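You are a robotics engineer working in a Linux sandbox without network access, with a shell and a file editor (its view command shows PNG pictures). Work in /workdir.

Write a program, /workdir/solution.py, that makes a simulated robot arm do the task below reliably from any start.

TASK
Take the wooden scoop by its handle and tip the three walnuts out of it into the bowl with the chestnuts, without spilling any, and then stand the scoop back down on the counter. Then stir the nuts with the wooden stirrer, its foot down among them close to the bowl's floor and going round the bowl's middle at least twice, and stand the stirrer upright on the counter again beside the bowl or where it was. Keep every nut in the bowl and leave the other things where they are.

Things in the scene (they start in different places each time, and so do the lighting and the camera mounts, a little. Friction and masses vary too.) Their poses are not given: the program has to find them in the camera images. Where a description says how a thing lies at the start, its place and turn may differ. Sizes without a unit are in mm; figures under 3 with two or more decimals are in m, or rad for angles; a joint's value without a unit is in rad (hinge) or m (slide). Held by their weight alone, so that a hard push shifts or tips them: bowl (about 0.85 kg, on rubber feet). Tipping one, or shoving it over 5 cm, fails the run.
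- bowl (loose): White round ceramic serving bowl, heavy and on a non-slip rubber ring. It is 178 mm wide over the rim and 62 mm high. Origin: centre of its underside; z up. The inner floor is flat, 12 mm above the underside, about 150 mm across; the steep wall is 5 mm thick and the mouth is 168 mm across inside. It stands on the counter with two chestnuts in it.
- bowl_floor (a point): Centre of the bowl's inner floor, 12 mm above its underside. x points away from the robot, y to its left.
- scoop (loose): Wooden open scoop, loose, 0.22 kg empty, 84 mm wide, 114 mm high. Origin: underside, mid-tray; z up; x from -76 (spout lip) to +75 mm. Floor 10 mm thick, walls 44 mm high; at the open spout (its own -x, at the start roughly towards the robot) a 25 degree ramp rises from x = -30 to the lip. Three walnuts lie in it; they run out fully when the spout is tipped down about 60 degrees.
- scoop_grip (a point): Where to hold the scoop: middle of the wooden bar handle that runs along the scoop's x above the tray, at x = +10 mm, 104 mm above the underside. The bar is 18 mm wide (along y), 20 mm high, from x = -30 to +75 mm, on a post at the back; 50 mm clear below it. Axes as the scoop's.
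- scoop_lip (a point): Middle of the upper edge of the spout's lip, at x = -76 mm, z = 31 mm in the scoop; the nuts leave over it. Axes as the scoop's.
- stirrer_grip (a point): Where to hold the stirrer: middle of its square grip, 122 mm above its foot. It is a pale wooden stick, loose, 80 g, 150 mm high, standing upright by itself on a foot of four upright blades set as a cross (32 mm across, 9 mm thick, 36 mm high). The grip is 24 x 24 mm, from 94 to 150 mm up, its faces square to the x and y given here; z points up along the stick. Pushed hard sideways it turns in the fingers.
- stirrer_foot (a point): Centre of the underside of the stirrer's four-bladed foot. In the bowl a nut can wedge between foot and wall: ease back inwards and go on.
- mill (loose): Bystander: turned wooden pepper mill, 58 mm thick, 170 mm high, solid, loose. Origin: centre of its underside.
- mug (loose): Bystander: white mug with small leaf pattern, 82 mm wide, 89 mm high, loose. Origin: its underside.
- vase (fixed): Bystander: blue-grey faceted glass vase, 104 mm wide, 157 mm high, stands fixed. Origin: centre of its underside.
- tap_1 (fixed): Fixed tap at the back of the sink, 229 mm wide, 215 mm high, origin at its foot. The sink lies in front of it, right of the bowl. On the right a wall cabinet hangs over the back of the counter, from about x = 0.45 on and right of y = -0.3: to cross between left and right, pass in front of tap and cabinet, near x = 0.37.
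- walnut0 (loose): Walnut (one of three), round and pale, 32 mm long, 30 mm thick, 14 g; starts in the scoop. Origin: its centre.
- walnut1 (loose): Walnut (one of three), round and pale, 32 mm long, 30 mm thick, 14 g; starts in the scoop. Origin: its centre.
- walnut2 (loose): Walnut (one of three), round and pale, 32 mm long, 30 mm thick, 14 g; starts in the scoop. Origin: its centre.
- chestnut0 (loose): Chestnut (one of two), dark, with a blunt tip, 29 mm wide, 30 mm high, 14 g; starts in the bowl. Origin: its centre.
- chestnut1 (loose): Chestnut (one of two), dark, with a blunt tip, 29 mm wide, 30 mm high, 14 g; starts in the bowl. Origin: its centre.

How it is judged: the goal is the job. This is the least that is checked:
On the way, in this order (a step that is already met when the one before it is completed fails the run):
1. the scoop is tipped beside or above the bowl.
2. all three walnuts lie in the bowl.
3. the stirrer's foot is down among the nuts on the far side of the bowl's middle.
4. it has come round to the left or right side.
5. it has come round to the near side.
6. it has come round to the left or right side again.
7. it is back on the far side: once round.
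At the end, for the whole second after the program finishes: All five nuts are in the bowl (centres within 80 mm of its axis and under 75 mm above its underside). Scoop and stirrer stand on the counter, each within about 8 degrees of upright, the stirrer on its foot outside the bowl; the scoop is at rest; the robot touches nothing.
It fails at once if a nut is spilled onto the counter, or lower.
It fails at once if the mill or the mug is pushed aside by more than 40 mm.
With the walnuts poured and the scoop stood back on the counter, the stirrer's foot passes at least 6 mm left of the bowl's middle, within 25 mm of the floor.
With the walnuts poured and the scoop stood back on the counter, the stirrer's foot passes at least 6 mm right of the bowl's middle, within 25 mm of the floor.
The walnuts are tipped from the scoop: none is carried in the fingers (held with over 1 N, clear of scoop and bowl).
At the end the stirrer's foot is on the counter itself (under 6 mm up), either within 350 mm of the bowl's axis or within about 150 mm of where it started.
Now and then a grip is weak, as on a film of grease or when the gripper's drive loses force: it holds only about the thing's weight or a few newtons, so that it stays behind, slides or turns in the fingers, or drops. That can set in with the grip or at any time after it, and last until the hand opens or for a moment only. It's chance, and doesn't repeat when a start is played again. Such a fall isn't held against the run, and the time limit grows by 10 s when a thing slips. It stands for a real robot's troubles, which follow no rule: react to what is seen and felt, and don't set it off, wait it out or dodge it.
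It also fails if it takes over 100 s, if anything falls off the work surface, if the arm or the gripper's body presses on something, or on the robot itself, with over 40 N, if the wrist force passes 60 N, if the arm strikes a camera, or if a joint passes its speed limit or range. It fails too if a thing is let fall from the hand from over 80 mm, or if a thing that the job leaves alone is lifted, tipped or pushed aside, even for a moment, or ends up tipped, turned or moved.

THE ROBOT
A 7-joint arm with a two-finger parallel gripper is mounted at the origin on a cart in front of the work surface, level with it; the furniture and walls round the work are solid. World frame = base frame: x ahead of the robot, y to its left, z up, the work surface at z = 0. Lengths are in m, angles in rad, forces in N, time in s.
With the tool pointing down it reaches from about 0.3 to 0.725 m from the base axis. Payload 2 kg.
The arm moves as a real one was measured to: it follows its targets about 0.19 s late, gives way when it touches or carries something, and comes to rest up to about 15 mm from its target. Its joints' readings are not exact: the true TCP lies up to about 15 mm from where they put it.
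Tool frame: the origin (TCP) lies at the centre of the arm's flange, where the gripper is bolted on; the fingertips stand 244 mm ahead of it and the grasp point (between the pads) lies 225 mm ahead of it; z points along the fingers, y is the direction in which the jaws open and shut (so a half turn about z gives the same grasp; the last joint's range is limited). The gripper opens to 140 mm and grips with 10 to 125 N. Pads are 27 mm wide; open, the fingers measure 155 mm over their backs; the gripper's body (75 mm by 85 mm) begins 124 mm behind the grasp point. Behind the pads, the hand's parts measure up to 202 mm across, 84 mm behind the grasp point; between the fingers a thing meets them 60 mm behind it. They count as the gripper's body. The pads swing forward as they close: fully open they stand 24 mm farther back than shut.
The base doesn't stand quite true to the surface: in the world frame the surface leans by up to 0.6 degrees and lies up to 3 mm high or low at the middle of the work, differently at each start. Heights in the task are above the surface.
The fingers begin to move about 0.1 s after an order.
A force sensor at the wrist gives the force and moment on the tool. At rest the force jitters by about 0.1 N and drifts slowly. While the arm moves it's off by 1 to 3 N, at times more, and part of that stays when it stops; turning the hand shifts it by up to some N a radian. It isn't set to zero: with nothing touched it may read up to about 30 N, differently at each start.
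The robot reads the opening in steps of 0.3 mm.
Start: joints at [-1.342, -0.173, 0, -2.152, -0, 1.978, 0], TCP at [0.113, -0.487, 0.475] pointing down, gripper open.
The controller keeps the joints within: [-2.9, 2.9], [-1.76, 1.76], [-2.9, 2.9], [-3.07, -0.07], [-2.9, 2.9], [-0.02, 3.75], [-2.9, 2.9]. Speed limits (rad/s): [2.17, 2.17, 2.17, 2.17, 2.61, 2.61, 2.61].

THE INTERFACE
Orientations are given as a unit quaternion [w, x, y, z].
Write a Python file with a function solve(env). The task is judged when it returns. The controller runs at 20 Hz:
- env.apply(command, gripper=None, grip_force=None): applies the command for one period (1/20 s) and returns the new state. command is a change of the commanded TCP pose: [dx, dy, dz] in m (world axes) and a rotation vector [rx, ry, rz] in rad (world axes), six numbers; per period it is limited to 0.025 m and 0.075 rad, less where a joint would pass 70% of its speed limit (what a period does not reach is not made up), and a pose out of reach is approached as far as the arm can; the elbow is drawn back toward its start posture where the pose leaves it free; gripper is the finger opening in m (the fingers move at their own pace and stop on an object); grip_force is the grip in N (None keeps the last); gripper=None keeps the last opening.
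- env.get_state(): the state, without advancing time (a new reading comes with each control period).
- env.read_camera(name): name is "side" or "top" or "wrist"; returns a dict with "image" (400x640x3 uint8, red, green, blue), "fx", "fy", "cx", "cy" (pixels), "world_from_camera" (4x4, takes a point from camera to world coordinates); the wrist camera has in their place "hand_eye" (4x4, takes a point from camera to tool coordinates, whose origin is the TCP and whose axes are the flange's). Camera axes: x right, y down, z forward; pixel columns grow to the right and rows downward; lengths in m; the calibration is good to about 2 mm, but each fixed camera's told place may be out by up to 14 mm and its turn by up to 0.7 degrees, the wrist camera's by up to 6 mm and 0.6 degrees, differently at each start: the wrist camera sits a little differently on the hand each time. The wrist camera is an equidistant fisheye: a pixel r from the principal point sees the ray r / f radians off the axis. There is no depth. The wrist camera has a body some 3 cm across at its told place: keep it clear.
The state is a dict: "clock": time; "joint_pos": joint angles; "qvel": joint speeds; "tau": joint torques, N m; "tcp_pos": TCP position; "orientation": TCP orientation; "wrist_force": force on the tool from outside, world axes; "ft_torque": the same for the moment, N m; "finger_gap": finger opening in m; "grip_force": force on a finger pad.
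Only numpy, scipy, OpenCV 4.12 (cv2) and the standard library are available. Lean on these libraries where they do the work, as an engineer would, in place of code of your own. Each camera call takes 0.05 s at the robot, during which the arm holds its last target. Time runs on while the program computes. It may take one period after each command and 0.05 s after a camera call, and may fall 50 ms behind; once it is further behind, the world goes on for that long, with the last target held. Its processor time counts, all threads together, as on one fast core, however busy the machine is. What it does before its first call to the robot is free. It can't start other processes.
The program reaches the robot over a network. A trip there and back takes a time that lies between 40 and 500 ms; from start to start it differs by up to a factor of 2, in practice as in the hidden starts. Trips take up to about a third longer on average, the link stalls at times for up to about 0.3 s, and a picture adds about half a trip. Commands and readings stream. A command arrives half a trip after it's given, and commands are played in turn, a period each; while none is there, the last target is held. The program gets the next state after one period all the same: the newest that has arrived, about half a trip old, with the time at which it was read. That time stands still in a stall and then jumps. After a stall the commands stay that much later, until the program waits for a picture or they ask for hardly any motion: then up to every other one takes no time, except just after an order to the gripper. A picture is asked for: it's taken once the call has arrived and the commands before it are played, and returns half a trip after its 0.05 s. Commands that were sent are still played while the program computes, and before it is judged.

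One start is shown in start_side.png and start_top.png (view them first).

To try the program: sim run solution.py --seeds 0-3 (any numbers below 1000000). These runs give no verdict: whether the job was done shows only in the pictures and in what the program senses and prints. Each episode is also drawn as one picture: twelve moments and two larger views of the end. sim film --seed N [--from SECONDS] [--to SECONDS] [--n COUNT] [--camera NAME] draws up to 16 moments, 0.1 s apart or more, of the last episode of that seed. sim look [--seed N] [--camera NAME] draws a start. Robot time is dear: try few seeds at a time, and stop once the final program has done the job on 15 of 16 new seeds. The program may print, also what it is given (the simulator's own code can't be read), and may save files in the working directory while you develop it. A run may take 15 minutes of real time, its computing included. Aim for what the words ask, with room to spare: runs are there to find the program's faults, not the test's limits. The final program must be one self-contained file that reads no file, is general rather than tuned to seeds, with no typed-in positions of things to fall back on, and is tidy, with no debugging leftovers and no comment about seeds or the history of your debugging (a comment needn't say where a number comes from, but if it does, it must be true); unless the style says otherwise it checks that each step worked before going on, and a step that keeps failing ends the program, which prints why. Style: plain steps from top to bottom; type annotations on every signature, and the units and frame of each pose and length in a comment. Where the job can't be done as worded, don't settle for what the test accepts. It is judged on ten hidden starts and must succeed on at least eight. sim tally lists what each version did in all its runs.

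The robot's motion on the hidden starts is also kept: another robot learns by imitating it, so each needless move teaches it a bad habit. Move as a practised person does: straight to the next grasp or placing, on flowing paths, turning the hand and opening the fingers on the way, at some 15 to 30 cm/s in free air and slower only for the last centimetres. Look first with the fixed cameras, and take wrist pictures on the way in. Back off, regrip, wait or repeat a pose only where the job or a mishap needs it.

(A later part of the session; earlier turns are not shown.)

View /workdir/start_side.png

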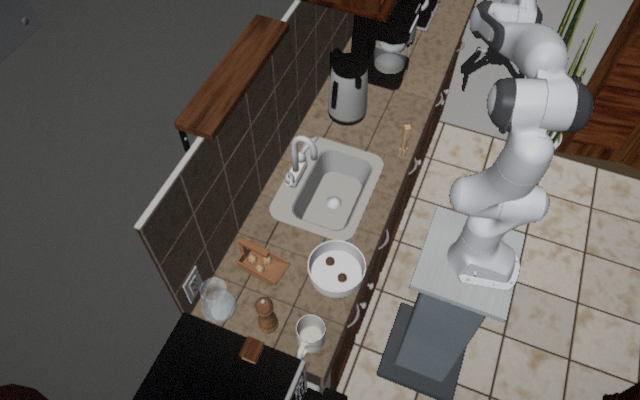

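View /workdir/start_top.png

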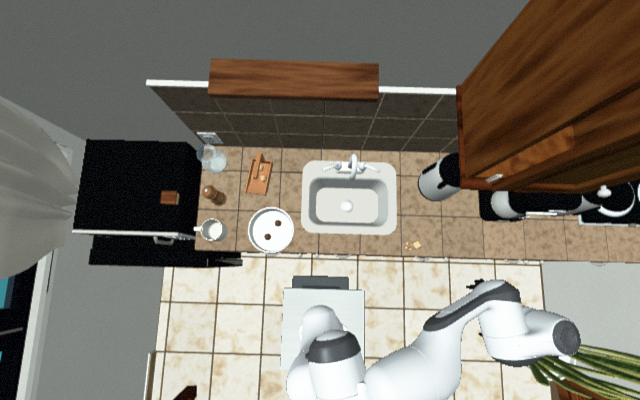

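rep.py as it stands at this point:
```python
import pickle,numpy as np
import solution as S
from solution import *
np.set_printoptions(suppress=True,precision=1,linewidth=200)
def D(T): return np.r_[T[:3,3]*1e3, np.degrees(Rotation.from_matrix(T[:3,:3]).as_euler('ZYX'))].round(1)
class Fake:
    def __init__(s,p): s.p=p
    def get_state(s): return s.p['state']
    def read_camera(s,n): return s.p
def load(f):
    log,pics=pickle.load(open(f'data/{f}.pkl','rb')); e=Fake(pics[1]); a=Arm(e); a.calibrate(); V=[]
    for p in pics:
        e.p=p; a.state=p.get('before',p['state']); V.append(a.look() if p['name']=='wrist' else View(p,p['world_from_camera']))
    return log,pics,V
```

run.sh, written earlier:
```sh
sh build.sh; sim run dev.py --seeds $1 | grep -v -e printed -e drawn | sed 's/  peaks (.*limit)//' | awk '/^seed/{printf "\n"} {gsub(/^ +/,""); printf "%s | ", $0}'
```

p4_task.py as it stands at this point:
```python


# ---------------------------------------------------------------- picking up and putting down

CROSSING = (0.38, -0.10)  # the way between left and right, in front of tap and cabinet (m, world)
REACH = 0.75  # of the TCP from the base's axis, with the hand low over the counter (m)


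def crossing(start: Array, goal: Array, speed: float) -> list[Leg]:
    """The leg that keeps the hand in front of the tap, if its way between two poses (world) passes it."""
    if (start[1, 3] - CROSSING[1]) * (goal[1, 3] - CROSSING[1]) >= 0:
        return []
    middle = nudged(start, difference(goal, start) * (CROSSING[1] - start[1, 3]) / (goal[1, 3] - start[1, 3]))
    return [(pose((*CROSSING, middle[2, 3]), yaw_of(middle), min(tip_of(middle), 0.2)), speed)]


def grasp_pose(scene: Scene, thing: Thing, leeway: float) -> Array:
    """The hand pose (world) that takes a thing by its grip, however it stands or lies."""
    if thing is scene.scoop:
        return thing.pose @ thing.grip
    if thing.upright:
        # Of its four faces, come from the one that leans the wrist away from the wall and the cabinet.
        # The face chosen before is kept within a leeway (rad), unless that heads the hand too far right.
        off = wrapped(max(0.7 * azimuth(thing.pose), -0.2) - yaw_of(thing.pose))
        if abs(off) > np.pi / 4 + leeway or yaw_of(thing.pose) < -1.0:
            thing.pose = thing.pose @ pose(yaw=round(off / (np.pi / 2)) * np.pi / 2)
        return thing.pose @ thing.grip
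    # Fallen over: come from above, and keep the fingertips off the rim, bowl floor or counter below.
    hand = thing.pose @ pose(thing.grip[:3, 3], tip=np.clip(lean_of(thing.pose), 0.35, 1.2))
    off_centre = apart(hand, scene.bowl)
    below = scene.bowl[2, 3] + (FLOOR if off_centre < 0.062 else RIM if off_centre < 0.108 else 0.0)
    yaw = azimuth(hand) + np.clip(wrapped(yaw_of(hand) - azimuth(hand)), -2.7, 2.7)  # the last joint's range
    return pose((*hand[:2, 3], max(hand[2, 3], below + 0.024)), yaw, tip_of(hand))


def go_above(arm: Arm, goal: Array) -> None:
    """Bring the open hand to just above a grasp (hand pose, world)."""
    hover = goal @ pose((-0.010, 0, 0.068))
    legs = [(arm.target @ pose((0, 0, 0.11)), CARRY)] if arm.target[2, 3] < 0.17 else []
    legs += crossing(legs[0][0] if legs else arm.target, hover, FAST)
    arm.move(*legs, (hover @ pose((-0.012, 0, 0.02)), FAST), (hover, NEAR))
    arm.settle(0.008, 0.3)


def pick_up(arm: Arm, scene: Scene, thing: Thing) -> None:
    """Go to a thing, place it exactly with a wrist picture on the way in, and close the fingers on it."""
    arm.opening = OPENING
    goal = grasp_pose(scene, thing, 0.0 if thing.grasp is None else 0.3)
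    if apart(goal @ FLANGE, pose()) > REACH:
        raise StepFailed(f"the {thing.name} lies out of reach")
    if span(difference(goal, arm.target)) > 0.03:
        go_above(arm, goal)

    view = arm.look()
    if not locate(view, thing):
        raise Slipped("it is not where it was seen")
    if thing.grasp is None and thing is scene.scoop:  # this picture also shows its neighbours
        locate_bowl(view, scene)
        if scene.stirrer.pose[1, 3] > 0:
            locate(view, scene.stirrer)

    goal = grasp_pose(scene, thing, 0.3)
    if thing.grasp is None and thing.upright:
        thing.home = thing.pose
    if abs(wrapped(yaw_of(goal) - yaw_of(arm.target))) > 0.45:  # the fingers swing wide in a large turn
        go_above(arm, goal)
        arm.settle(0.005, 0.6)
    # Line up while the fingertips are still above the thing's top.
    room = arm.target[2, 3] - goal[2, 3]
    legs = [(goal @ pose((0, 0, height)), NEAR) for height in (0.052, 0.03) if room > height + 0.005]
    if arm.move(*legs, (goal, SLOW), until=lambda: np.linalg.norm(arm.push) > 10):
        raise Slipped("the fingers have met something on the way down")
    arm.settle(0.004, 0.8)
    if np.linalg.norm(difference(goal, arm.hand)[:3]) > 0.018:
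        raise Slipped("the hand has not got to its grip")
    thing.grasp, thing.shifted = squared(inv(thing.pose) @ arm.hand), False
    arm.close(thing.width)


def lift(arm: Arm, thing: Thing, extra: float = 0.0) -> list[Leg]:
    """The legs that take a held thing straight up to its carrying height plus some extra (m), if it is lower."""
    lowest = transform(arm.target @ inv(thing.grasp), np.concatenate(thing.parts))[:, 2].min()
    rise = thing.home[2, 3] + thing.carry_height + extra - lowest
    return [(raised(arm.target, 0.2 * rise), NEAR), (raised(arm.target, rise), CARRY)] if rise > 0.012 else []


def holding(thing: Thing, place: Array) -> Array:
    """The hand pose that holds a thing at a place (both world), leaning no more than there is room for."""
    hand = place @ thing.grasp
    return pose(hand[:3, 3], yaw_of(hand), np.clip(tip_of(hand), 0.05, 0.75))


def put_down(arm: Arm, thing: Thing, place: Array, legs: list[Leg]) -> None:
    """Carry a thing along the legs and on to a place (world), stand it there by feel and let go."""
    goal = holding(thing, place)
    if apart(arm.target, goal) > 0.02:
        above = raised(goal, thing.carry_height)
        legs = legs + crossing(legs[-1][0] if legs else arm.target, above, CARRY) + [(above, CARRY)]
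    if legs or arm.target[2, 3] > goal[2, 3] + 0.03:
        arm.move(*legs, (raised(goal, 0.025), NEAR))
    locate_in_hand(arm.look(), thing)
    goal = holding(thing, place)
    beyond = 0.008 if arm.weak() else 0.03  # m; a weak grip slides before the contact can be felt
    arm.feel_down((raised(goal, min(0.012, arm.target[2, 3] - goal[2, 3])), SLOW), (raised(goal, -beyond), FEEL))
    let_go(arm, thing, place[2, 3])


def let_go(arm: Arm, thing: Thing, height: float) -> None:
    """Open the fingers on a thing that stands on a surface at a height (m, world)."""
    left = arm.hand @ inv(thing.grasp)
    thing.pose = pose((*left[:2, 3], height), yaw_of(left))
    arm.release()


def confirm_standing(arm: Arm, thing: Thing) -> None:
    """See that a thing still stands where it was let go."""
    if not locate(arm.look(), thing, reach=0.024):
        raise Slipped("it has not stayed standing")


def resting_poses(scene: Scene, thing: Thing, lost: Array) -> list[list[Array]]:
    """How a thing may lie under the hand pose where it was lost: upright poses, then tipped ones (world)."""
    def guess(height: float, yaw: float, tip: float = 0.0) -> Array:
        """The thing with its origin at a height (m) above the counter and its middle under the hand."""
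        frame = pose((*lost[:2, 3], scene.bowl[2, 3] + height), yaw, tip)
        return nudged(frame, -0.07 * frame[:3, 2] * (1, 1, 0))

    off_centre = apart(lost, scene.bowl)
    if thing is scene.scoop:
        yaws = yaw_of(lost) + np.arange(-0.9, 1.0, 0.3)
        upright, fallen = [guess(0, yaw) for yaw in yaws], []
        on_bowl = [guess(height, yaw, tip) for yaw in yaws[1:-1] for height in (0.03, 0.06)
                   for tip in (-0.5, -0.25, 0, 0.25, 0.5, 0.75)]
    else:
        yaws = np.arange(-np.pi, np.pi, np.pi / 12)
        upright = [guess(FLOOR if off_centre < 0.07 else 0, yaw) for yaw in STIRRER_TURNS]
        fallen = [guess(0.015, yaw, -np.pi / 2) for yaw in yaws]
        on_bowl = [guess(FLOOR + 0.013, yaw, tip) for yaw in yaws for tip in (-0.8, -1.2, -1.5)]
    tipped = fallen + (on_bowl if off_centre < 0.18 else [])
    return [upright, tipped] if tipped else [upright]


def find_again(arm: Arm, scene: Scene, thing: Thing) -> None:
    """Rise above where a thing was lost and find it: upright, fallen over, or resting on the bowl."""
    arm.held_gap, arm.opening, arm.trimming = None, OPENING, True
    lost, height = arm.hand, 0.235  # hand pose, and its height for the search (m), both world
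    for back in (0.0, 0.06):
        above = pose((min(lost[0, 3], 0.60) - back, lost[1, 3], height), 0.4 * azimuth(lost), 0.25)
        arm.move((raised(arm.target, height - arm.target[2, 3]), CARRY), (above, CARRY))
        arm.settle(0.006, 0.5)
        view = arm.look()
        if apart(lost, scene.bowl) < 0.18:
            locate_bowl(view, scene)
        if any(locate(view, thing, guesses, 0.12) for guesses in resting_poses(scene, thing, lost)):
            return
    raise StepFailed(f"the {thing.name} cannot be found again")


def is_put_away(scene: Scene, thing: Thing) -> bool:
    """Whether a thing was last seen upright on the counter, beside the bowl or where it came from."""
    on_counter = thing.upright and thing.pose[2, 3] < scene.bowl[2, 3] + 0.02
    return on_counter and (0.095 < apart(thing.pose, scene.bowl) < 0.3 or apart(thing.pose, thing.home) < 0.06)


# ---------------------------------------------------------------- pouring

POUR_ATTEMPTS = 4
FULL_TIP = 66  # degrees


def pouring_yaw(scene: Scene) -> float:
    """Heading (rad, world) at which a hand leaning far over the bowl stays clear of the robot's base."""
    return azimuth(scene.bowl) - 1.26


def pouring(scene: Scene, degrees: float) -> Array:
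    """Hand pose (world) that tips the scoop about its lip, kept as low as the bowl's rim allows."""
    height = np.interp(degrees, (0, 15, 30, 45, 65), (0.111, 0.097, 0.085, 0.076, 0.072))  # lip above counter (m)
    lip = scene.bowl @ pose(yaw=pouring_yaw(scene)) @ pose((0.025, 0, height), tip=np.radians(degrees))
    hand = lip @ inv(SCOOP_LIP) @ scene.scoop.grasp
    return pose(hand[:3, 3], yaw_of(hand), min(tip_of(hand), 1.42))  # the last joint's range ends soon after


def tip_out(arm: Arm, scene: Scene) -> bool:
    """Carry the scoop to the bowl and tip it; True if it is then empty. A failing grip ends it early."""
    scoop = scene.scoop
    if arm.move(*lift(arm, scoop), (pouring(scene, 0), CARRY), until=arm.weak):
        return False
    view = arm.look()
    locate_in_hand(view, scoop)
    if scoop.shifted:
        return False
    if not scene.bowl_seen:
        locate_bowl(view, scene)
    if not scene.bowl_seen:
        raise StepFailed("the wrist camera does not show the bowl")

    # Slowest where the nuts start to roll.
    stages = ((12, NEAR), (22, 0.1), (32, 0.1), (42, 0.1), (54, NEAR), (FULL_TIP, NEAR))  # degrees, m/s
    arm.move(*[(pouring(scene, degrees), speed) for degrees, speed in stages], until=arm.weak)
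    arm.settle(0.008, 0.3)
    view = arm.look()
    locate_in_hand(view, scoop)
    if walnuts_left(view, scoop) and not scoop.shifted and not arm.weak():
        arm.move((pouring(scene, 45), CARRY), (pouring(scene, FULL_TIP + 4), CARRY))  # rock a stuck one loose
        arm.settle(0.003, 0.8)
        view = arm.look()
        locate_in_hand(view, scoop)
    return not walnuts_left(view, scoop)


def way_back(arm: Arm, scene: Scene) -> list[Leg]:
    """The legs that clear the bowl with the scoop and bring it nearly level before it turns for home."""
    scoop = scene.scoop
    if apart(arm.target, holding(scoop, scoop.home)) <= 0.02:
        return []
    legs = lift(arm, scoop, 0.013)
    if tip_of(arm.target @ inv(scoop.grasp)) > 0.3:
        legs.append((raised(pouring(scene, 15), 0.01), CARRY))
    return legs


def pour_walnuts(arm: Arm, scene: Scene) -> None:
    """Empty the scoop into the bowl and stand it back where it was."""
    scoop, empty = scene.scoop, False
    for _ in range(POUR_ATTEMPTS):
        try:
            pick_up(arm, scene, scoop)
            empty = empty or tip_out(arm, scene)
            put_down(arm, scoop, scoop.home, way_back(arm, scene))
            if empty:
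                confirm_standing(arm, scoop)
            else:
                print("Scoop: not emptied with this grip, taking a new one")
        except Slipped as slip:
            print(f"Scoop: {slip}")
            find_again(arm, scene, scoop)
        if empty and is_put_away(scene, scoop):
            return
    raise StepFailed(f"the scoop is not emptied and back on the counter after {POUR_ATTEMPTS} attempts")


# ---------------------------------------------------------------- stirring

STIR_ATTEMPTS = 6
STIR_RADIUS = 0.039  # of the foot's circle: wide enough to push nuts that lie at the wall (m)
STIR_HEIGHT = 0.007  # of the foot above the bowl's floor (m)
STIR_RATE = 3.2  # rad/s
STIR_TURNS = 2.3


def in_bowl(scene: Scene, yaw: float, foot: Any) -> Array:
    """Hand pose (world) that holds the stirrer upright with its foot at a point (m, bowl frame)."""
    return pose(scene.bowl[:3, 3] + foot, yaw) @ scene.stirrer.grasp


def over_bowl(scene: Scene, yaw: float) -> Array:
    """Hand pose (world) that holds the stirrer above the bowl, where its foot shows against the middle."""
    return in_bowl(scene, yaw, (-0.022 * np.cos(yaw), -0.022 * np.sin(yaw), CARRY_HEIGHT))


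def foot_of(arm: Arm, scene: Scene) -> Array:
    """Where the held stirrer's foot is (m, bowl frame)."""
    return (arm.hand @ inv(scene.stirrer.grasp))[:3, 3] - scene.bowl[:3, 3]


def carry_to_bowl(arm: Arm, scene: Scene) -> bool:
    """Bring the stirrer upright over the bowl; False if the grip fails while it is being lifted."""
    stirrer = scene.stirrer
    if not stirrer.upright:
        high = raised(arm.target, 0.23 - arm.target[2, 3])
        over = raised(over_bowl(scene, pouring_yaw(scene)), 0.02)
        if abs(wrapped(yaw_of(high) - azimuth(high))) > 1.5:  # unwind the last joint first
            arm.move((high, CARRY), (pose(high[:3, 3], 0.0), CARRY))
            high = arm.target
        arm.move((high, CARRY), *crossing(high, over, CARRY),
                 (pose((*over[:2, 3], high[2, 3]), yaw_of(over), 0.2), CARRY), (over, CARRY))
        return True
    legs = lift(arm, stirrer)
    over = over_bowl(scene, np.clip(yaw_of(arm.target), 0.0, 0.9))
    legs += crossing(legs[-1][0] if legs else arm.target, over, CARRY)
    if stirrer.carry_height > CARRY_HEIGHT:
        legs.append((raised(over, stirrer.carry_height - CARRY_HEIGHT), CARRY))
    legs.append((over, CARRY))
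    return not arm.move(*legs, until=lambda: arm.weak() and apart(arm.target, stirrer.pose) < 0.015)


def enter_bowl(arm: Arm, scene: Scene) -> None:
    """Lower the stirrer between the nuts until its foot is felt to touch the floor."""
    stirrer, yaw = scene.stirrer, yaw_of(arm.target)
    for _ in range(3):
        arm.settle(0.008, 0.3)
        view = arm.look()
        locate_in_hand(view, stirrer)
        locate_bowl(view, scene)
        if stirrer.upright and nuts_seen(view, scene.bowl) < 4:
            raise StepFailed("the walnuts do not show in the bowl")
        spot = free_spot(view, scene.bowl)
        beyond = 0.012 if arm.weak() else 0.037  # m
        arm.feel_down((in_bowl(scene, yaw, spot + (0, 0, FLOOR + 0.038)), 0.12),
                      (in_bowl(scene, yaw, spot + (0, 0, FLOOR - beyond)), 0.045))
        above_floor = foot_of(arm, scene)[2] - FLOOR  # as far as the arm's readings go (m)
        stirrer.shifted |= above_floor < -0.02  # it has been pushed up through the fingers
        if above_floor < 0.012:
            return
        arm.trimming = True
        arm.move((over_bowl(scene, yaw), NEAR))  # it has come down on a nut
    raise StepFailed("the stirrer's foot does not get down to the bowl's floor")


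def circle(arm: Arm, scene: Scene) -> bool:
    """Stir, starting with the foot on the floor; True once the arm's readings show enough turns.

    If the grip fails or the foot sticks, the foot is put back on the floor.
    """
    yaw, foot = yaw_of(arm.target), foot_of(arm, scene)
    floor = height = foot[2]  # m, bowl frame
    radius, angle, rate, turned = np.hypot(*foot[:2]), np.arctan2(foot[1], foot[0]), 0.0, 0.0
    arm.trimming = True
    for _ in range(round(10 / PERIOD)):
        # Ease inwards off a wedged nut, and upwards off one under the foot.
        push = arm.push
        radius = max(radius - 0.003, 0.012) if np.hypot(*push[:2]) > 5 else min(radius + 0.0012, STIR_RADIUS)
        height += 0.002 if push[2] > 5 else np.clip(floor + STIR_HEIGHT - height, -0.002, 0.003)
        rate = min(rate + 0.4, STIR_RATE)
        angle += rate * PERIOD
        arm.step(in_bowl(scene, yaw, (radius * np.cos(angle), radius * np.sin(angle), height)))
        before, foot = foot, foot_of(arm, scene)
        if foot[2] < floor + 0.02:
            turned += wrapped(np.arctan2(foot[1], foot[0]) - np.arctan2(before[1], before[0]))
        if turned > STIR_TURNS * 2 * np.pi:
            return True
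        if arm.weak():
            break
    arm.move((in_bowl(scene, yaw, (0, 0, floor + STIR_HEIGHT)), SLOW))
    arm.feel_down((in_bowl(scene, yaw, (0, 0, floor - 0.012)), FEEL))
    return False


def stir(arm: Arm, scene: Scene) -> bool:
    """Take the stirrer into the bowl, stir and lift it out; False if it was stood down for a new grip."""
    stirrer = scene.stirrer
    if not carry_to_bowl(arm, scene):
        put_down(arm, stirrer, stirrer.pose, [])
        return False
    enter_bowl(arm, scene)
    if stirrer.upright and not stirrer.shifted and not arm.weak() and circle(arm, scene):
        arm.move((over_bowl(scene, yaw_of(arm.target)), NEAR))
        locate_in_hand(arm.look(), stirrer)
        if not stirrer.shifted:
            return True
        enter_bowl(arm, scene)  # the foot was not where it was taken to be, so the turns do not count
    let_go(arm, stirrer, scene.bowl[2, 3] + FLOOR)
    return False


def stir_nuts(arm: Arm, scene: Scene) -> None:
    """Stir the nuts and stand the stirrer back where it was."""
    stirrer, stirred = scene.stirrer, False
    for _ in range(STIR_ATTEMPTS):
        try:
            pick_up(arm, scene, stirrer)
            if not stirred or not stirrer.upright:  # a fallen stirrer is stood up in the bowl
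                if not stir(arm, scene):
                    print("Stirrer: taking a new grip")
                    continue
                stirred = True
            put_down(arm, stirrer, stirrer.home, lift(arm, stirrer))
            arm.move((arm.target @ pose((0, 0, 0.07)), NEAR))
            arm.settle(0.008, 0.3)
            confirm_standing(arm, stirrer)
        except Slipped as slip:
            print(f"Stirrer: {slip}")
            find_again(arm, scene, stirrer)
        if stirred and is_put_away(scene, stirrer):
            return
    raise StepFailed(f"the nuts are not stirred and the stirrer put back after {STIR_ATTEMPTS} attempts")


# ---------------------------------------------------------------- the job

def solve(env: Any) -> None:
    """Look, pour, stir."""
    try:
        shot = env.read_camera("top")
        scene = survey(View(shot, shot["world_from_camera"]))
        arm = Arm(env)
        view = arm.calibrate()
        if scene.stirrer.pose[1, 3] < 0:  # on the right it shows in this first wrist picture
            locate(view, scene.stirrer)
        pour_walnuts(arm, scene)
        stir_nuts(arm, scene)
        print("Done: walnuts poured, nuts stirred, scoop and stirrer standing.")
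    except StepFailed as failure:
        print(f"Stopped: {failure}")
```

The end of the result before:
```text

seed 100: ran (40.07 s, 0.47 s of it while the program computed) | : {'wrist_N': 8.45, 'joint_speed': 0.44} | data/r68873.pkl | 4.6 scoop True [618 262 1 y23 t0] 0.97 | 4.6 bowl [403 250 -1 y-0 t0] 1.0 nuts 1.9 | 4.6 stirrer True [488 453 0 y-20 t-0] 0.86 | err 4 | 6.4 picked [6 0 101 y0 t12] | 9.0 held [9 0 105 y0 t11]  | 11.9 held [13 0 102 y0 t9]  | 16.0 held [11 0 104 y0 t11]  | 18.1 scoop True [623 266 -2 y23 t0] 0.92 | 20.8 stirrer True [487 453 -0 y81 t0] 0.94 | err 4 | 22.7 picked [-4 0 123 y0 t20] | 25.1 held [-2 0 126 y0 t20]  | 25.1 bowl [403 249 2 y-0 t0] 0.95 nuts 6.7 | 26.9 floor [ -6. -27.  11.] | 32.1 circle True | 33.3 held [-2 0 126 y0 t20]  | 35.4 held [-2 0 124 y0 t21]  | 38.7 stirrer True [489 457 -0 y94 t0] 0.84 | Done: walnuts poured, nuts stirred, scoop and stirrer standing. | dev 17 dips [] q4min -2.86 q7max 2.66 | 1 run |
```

```bash
cd /workdir && export OMP_NUM_THREADS=1 && python3 - <<'E'
from rep import *
log,pics,V=load('r68873'); v=V[0]
print(np.round(pics[1]['hand_eye'],3).tolist())
im=cv2.resize(pics[0]['image'][...,::-1],None,fx=2,fy=2,interpolation=cv2.INTER_CUBIC).copy()
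for z,col in((0,(0,255,0)),(0.28,(0,0,255))):
  for y in (0.5,0.6,0.7):
    p=(v.project(np.array([[0.3,y,z],[0.8,y,z]]))*2).astype(int); cv2.line(im,tuple(p[0]),tuple(p[1]),col,1)
cv2.imwrite('v.png',im)
E
```

View /workdir/v.png

```text
[[-0.0, 0.969, 0.248, -0.083], [-1.0, -0.0, -0.001, -0.005], [-0.001, -0.248, 0.969, 0.021], [0.0, 0.0, 0.0, 1.0]]
```

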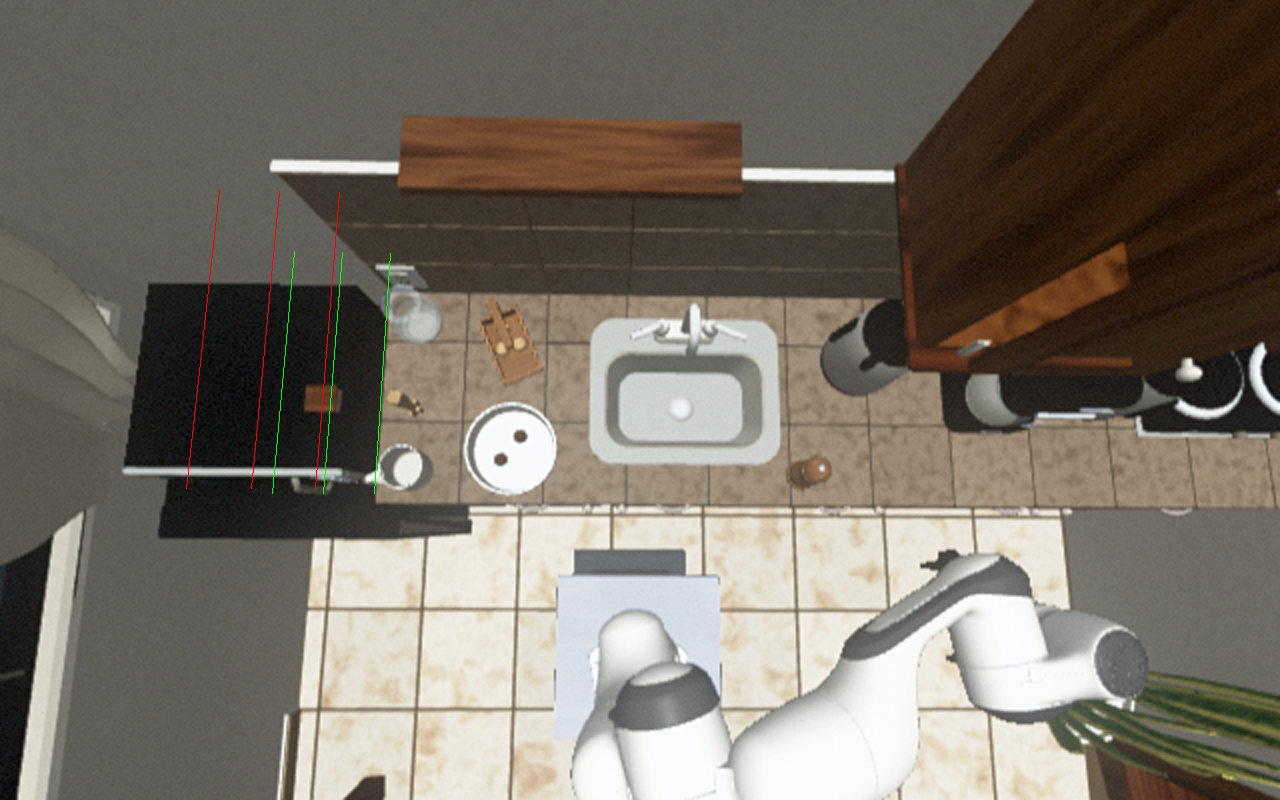

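```bash
cd /workdir && export OMP_NUM_THREADS=1 && ls data | grep -v '^r[0-9]' | head -20; python3 - <<'E'
from rep import *
log,pics,V=load('r68873')
ims=[]
for i in (2,7,len(V)-1,len(V)-2):
    v=V[i]; im=np.clip(255*(pics[i]['image'][...,::-1]/255.)**0.5,0,255).astype('u1').copy()
    for y,col in((0.5,(0,255,0)),(0.55,(0,0,255)),(0.6,(255,0,0))):
      for z in (0,):
        p=v.project(np.linspace([0.3,y,z],[0.75,y,z],20)).astype(np.int32); cv2.polylines(im,[p],False,col,1)
    ims.append(im)
cv2.imwrite('v.png',np.vstack([np.hstack(ims[:2]),np.hstack(ims[2:])]))
E
```

View /workdir/v.png

```text
e0.pkl
e1.pkl
g0.pkl
g1.pkl
last.pkl
```

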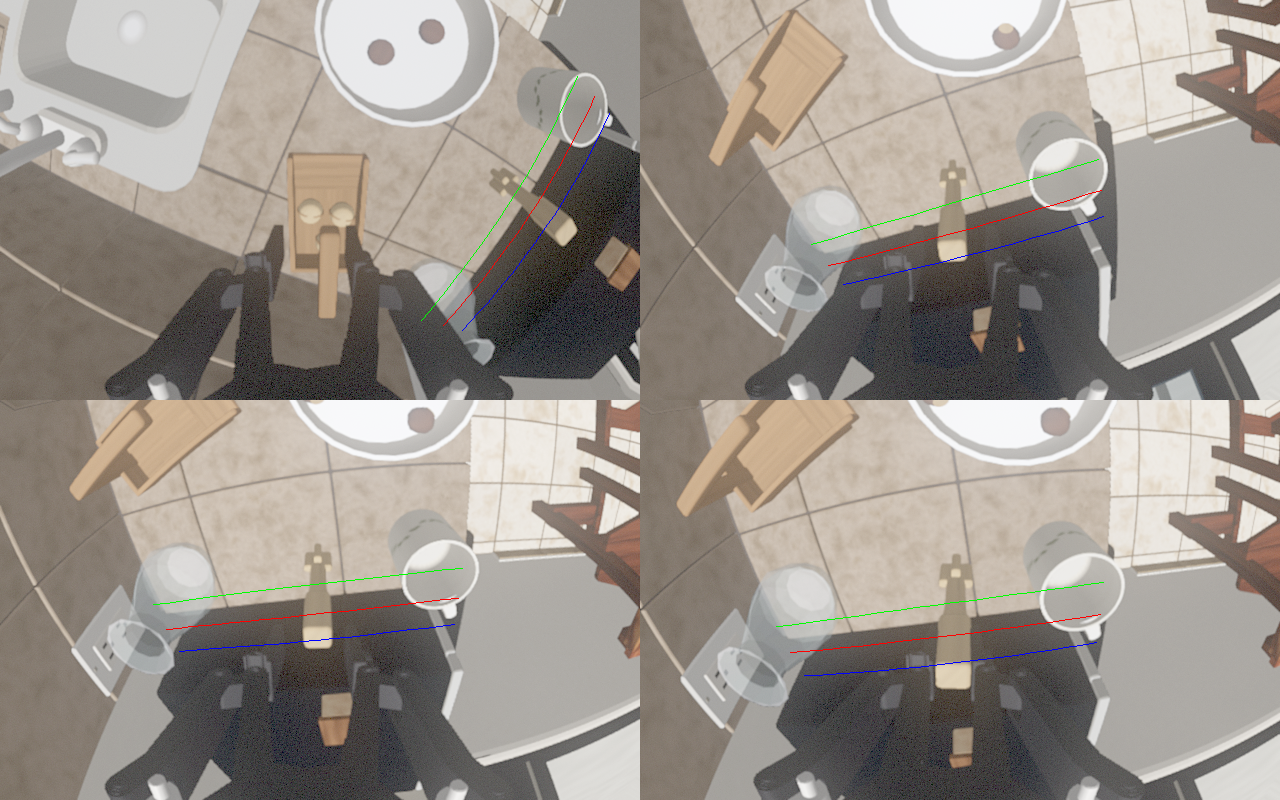

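```bash
cd /workdir && export OMP_NUM_THREADS=1 && python3 - <<'E'
from rep import *
log,pics,V=load('r68873')
n=len(V)
def tri(obs):
    r=least_squares(lambda p:np.concatenate([V[i].project(p[None])[0]-np.array(u) for i,u in obs]),[.5,.55,.15]); return (r.x*1e3).round(),r.fun.round()
print('back top corner',tri([(0,(178,143.5)),(n-1,(157,691-400)),(n-2,(776-640,728-400))]))
print('front top corner',tri([(0,(170,235)),(n-1,(462,688-400)),(n-2,(1113-640,720-400)),(7,(1108-640,272))]))
print('block',tri([(0,(161,199)),(2,(622,265)),(n-1,(335,720-400)),(7,(997-640,330))]))
ims=[]
for i,(x0,y0) in ((n-1,(130,200)),(2,(320,160))):
    im=np.clip(255*(cv2.GaussianBlur(pics[i]['image'],(0,0),1)[...,::-1]/255.)**0.45,0,255).astype('u1')
    ims.append(cv2.resize(im[y0:y0+200,x0:x0+320] if i==2 else im[y0:y0+200,x0:x0+360],(1080,600),interpolation=cv2.INTER_CUBIC))
cv2.imwrite('v.png',np.vstack(ims))
E
```

View /workdir/v.png

```text
back top corner (array([668., 505., 168.]), array([-0.,  1.,  1.,  4., -1., -3.]))
front top corner (array([357., 516., 177.]), array([-3., -6.,  3., -2., -1., -7.,  0.,  8.]))
block (array([478., 553., 173.]), array([-2., -4., -2.,  0.,  6.,  0., -4.,  1.]))
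```

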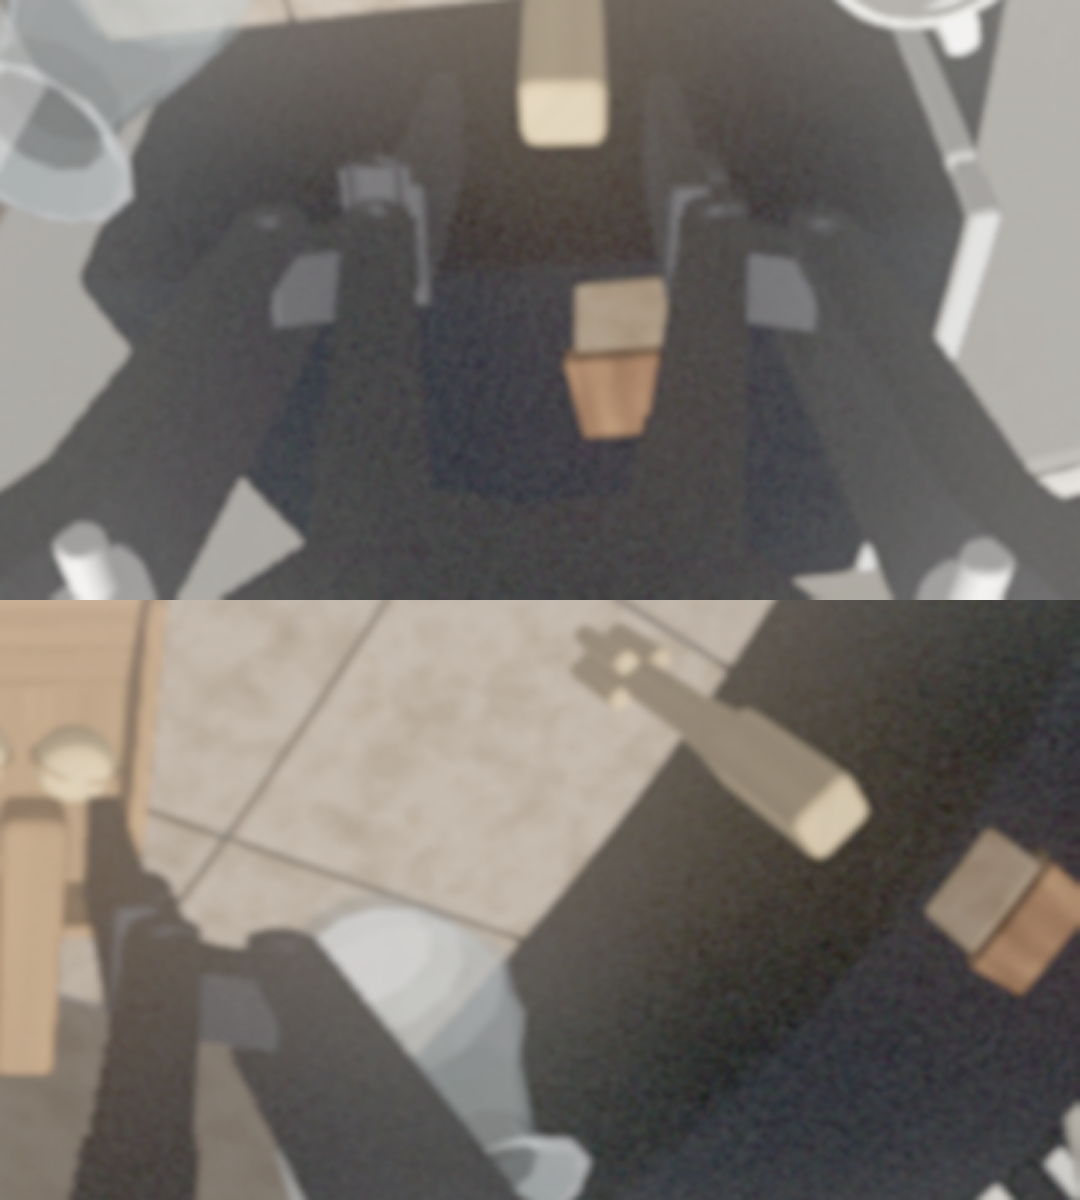

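```bash
cd /workdir && export OMP_NUM_THREADS=1 && python3 - <<'E'
from rep import *
ims=[]
for f in ('r72830','r60037','r90082','r36767'):
    log,pics,V=load(f)
    k=[i for i in range(1,len(log)) if log[i][1]==0 and log[i-1][1]!=0][1]
    F=np.array([s['wrist_force'] for _,_,s in log[k-40:k+10]]); print(f,(F-F[0])[::5].round(1).tolist())
    t=log[k][2]['clock']; i=max(i for i,p in enumerate(pics) if p['state']['clock']<t)
    for j in (i,len(V)-2):
        v=V[j]; im=np.clip(255*(cv2.GaussianBlur(pics[j]['image'],(0,0),.7)[...,::-1]/255.)**0.5,0,255).astype('u1').copy()
        for y,z,col in((0.52,0,(0,255,0)),(0.52,0.17,(0,0,255))):
            p=v.project(np.linspace([0.35,y,z],[0.67,y,z],20)).astype(np.int32); cv2.polylines(im,[p],False,col,1)
        ims.append(im)
cv2.imwrite('v.png',np.vstack([np.hstack(ims[i:i+2]) for i in range(0,8,2)]))
import glob
shot=pics[0]
E
cat t6.py | head -20; ls looks | head -5; ls looks | grep -v png
```

View /workdir/v.png

```text
r72830 [[0.0, 0.0, 0.0], [-2.3, 0.8, -0.3], [-1.1, 0.6, -0.1], [-1.3, 0.1, 0.2], [-1.0, 1.1, 2.7], [-0.8, 1.4, 1.2], [-1.5, 0.9, -0.3], [-1.5, 0.4, 0.4], [-1.5, -0.1, -0.4], [-1.0, 0.7, -0.4]]
r60037 [[0.0, 0.0, 0.0], [0.3, -0.4, -0.6], [0.2, -0.4, -0.5], [0.0, -0.4, -0.5], [0.4, -1.0, -0.8], [0.6, -1.8, -0.7], [0.5, -0.5, -0.2], [0.4, -0.9, -0.4], [0.6, -0.5, -1.0], [0.6, -0.5, -0.8]]
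r90082 [[0.0, 0.0, 0.0], [-0.3, 0.4, 0.6], [-0.4, 0.7, 1.2], [0.7, -0.1, -0.0], [0.4, 0.2, 0.6], [0.6, -0.0, 0.1], [-0.7, -0.3, 0.4], [-0.5, -0.1, -0.1], [-0.3, -0.2, 0.1], [0.2, 1.2, 1.2]]
r36767 [[0.0, 0.0, 0.0], [-0.0, -0.2, -0.4], [-0.5, 1.0, 0.4], [-0.1, -1.1, 0.4], [-0.7, -0.3, 0.3], [-0.1, -0.6, -0.8], [-0.6, 0.0, -0.6], [-0.5, -0.6, -0.2], [-0.7, -0.0, 0.0], [-0.8, -0.0, -0.1]]
from rep import *
import coarse
c=pickle.load(open('data/g1.pkl','rb'))['top']; ims=[]
class A: pass
rows=[];st=[]
for s in range(2,86):
    c['image']=cv2.imread(f'looks/top_{s}.png')[...,::-1].copy(); v=View(c,c['world_from_camera'])
    try: sc=survey(v)
    except StepFailed as e: print(s,e); continue
    t=sc.scoop; t.grasp=t.grip; a=A(); a.target=pouring(sc,66)
    P=np.concatenate([p[i]+(p[j]-p[i])*k for p in SCOOP[:1] for i in range(12) for j in range(i) for k in np.linspace(0,1,6)[:,None]]).reshape(-1,3)
    def clear(T0,T1):
        d=[]
        for f in np.linspace(0,1,21):
            Q=transform(nudged(T0,f*difference(T1,T0))@inv(t.grasp),P)
            d.append(min(np.maximum(np.hypot(*(Q[:,:2]-p[:2]).T)-r,Q[:,2]-h).min() for p,r,h in [(b.place,b.radius,b.height) for b in sc.bystanders]+[(sc.stirrer.pose[:2,3],.017,.15)]))
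        return np.array(d)*1e3
    ab=raised(t.home@t.grasp,CARRY_HEIGHT); b=clear(lift(a,t,.095)[-1][0],ab); f=clear(ab,pouring(sc,0))
    rows.append((s,round(f[0]),round(f.min()),round(b.min())))
    L=np.linspace(sc.stirrer.pose[:2,3],over_bowl(sc,.4)[:2,3] if setattr(sc.stirrer,'grasp',sc.stirrer.grip) is None else 0,30)
side_10.png
side_11.png
side_12.png
side_13.png
side_14.png
```

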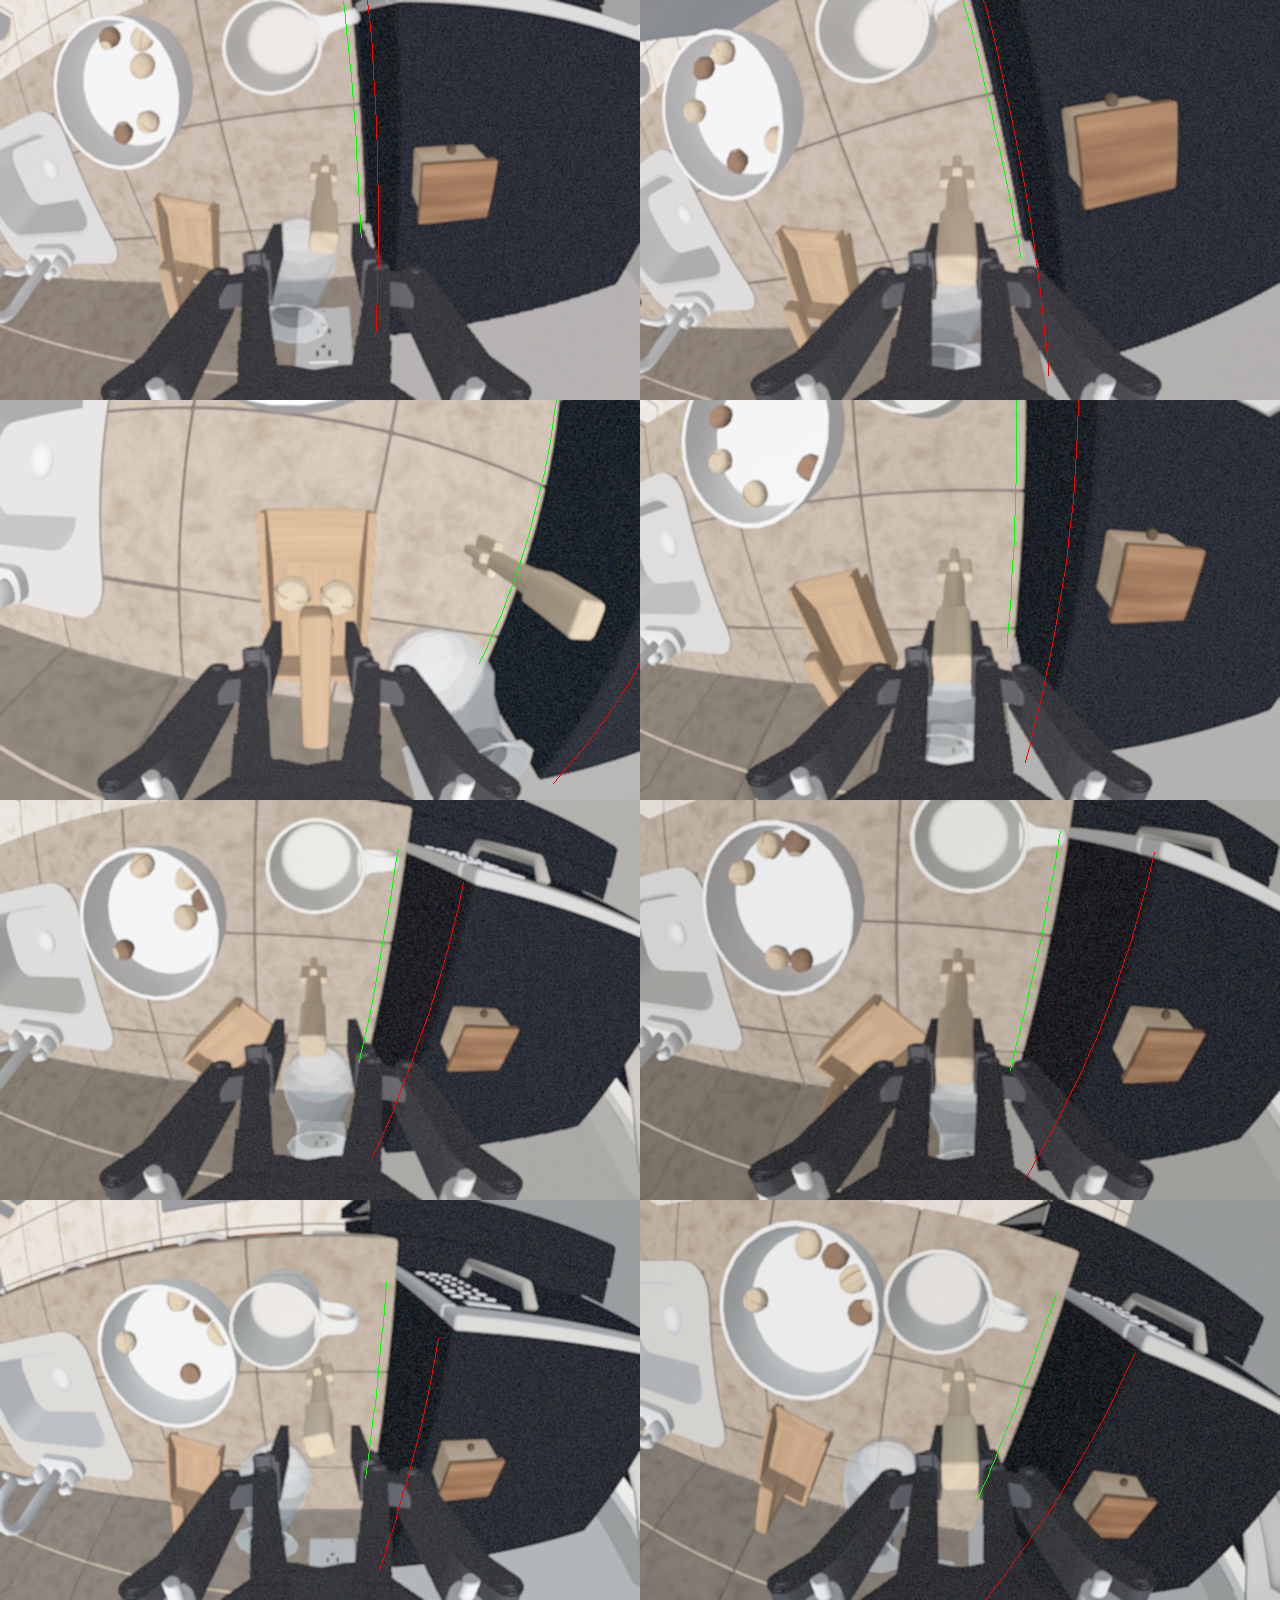

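```bash
cd /workdir && export OMP_NUM_THREADS=1 && python3 - <<'E'
from rep import *
g=pickle.load(open('data/g1.pkl','rb')); c=g['top']
P=[]
for s in range(2,86):
    c['image']=cv2.imread(f'looks/top_{s}.png')[...,::-1].copy(); v=View(c,c['world_from_camera'])
    sc=survey(v); P.append(np.r_[s,sc.stirrer.pose[:2,3]*1e3,sc.scoop.pose[:2,3]*1e3])
P=np.array(P); L=P[P[:,2]>0]; print(len(L)); print(L[np.argsort(L[:,2])].round().astype(int))
print(P[P[:,2]<0][:,1:3].min(0),P[P[:,2]<0][:,1:3].max(0), P[:,3:].min(0),P[:,3:].max(0))
# shelf corners from the two fixed cameras
g=pickle.load(open('data/g1.pkl','rb'))
cv2.imwrite('v.png',np.vstack([cv2.resize(g[k]['image'][...,::-1],None,fx=1.5,fy=1.5) for k in('top','side')]))
E
```

View /workdir/v.png

```text
42
[[ 83 669 331 654 232]
 [ 25 459 367 588 262]
 [ 37 516 376 585 220]
 [ 66 474 385 615 193]
 [  5 570 388 585 244]
 [ 43 579 400 597 247]
 [ 82 486 400 612 334]
 [ 57 504 403 585 181]
 [ 24 564 406 627 301]
 [  8 531 415 603 265]
 [ 67 480 415 612 193]
 [ 46 537 418 633 190]
 [ 70 555 418 627 235]
 [ 53 483 427 639 259]
 [ 30 543 430 636 295]
 [ 65 543 439 621 343]
 [ 39 519 445 600 331]
 [ 63 432 448 606 235]
 [ 68 447 448 594 286]
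 [  9 501 451 603 319]
 [  3 465 451 549 334]
 [ 75 516 454 606 307]
 [ 20 531 454 603 214]
 [ 21 504 454 615 337]
 [ 78 453 457 615 253]
 [ 56 486 463 621 268]
 [ 44 561 463 594 304]
 [  2 540 466 630 283]
 [ 48 477 466 591 313]
 [ 40 555 469 612 307]
 [ 34 450 469 633 310]
 [ 85 534 475 621 304]
 [ 58 573 478 627 232]
 [ 71 516 481 615 193]
 [ 79 462 481 576 223]
 [ 32 546 484 609 343]
 [ 35 546 484 615 202]
 [  6 564 487 642 280]
 [ 42 507 487 600 313]
 [ 73 519 496 606 232]
 [ 55 483 508 588 262]
 [ 72 516 514 624 277]]
[ 309. -404.] [ 453. -260.] [549. 172.] [654. 343.]
```

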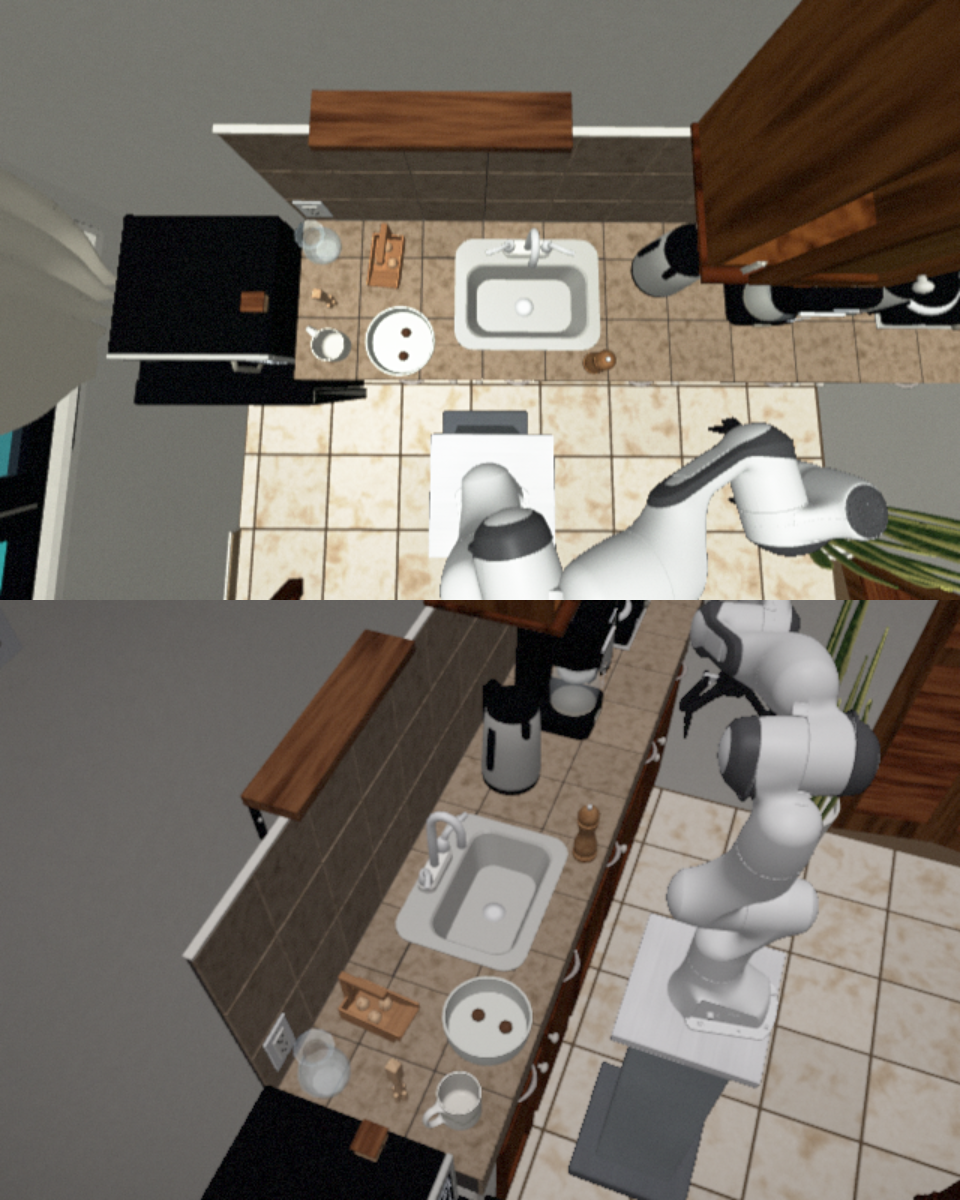

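```bash
cd /workdir && export OMP_NUM_THREADS=1 && python3 - <<'E'
from rep import *
g=pickle.load(open('data/g1.pkl','rb')); V=[View(g[k],g[k]['world_from_camera']) for k in('top','side')]
def tri(*obs):
    r=least_squares(lambda p:np.concatenate([v.project(p[None])[0]-np.array(u)/1.5 for v,u in zip(V,obs)]),[.5,.3,.3]); return (r.x*1e3).round(),r.fun.round()
print('shelf',tri((310,148),(298,212)),tri((572,149),(414,43)),'wall',tri((214,133),(195,361)),'mic',tri((279,216),(265,488)),'box',tri((264,293),(388,532)))
E
```

```text
shelf (array([650., 305., 615.]), array([ 1.,  5., -4., -2.])) (array([ 658., -117.,  596.]), array([ 0.,  3., -3., -1.])) wall (array([726., 521., 498.]), array([ 1.,  7., -5., -2.])) mic (array([698., 548., 102.]), array([ 1.,  5., -3., -1.])) box (array([462., 554., 136.]), array([ 2., 12., -8., -2.]))
```

```bash
cd /workdir && export OMP_NUM_THREADS=1 && python3 - <<'E'
def sub(f,a,b):
    s=open(f).read(); assert s.count(a)==1,(f,a,s.count(a)); open(f,'w').write(s.replace(a,b))
F='p4_task.py' if 'def grasp_pose' in open('p4_task.py').read() else 'p3_arm.py'
s=open(F).read()
a=s.index('        # Of its four faces'); b=s.index("        if abs(off) > np.pi / 4")
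s=s[:a]+'''        # Of its four faces, come from the one that leans the wrist away from the wall and the cabinet and,
        # on the far left, keeps the knuckles off the microwave. The face chosen before is kept within
        # a leeway (rad), unless that heads the hand too far right.
        liked = np.interp(thing.pose[1, 3], (-0.1, 0.40, 0.45), (-0.2, 0.5, 1.0))  # y (m) to heading (rad)
        off = wrapped(liked - yaw_of(thing.pose))
'''+s[b:]
open(F,'w').write(s)
sub(F,'0.0 if thing.grasp is None else 0.3)','0.0 if thing.grasp is None else 0.2)')
sub(F,'grasp_pose(scene, thing, 0.3)','grasp_pose(scene, thing, 0.2)')
E
sh run.sh 72,55,6 2>&1
```

```text

seed 72: ran (44.28 s, 0.82 s of it while the program computed) | : {'wrist_N': 9.71, 'joint_speed': 0.55} | data/r58427.pkl | 4.7 scoop True [616 247 2 y-13 t-0] 0.96 | 4.8 bowl [412 291 -1 y-0 t0] 1.0 nuts 2.1 | 4.8 stirrer True [504 487 -0 y-65 t-0] 0.81 | err 3 | 6.8 picked [9 0 101 y0 t12] | 7.3 held [14 0 102 y0 t12]  | Scoop: not emptied with this grip, taking a new one | 9.1 scoop True [618 246 -0 y-13 t-0] 0.94 | err 4 | 10.1 picked [12 0 103 y0 t12] | 11.8 held [13 0 102 y0 t10]  | 14.7 held [14 0 101 y0 t9]  | 17.8 held [13 0 100 y0 t11]  | 19.8 scoop True [620 249 -1 y-12 t-0] 0.93 | 22.5 stirrer True [507 489 0 y17 t0] 0.98 | err 4 | 24.7 picked [-3 0 122 y0 t20] | 28.2 held [-0 0 129 y0 t20]  | 28.2 bowl [413 295 3 y-0 t0] 0.93 nuts 8.4 | 30.1 floor [-15. -19.   6.] | 35.3 circle True | 36.6 held [0 0 129 y0 t20]  | 39.7 held [1 0 128 y0 t20]  | 42.8 stirrer True [509 489 -1 y18 t0] 0.89 | Done: walnuts poured, nuts stirred, scoop and stirrer standing. | dev 17 dips [(7.0, 56, 16.1), (7.1, 43, 16.4)] q4min -2.76 q7max 2.60 | 
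seed 55: ran (39.68 s, 0.72 s of it while the program computed) | : {'wrist_N': 11.05, 'joint_speed': 0.46} | data/r08969.pkl | 4.4 scoop True [583 227 4 y39 t0] 0.87 | 4.5 bowl [452 323 1 y-0 t0] 0.93 nuts 1.6 | 4.5 stirrer True [480 477 0 y-23 t-0] 0.91 | err 4 | 6.2 picked [7 0 101 y0 t12] | 9.0 held [9 0 106 y0 t11]  | 12.1 held [10 0 105 y0 t10]  | 16.4 held [10 0 105 y0 t11]  | 18.3 scoop True [587 230 -0 y39 t0] 0.95 | 20.8 stirrer True [480 479 -0 y80 t0] 0.94 | err 4 | 22.7 picked [-4 0 123 y0 t20] | 25.0 held [-2 0 126 y0 t21]  | 25.0 bowl [454 325 3 y-0 t0] 0.94 nuts 6.1 | 27.0 floor [  4. -25.  10.] | 32.1 circle True | 33.5 held [-2 0 126 y0 t21]  | 35.3 held [1 0 123 y0 t20]  | 38.3 stirrer True [481 480 1 y80 t0] 0.83 | Done: walnuts poured, nuts stirred, scoop and stirrer standing. | dev 16 dips [] q4min -2.67 q7max 2.52 | 
seed 6: ran (41.23 s, 0.72 s of it while the program computed) | : {'wrist_N': 9.25, 'joint_speed': 0.48} | data/r72830.pkl | 4.8 scoop True [619 265 7 y-18 t-0] 0.96 | 4.9 bowl [393 258 1 y-0 t0] 1.0 nuts 1.6 | 4.9 stirrer True [536 480 2 y-6 t-0] 0.86 | err 3 | 7.0 picked [9 0 101 y0 t12] | 8.7 held [11 0 105 y0 t11]  | 11.5 held [13 0 103 y0 t11]  | 14.9 held [13 0 102 y0 t11]  | 16.8 scoop True [622 267 3 y-18 t-0] 0.92 | 21.0 stirrer True [537 476 2 y71 t0] 0.88 | err 4 | 23.1 picked [-1 0 124 y0 t20] | 25.7 held [-0 0 124 y0 t19]  | 25.7 bowl [394 259 6 y-0 t0] 0.94 nuts 7.2 | 27.6 floor [-21. -12.   9.] | 32.7 circle True | 34.1 held [-0 0 124 y0 t19]  | 36.3 held [0 0 123 y0 t20]  | 39.8 stirrer True [545 482 1 y83 t0] 0.83 | Done: walnuts poured, nuts stirred, scoop and stirrer standing. | dev 17 dips [] q4min -2.85 q7max 2.67 | 3 run |
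```

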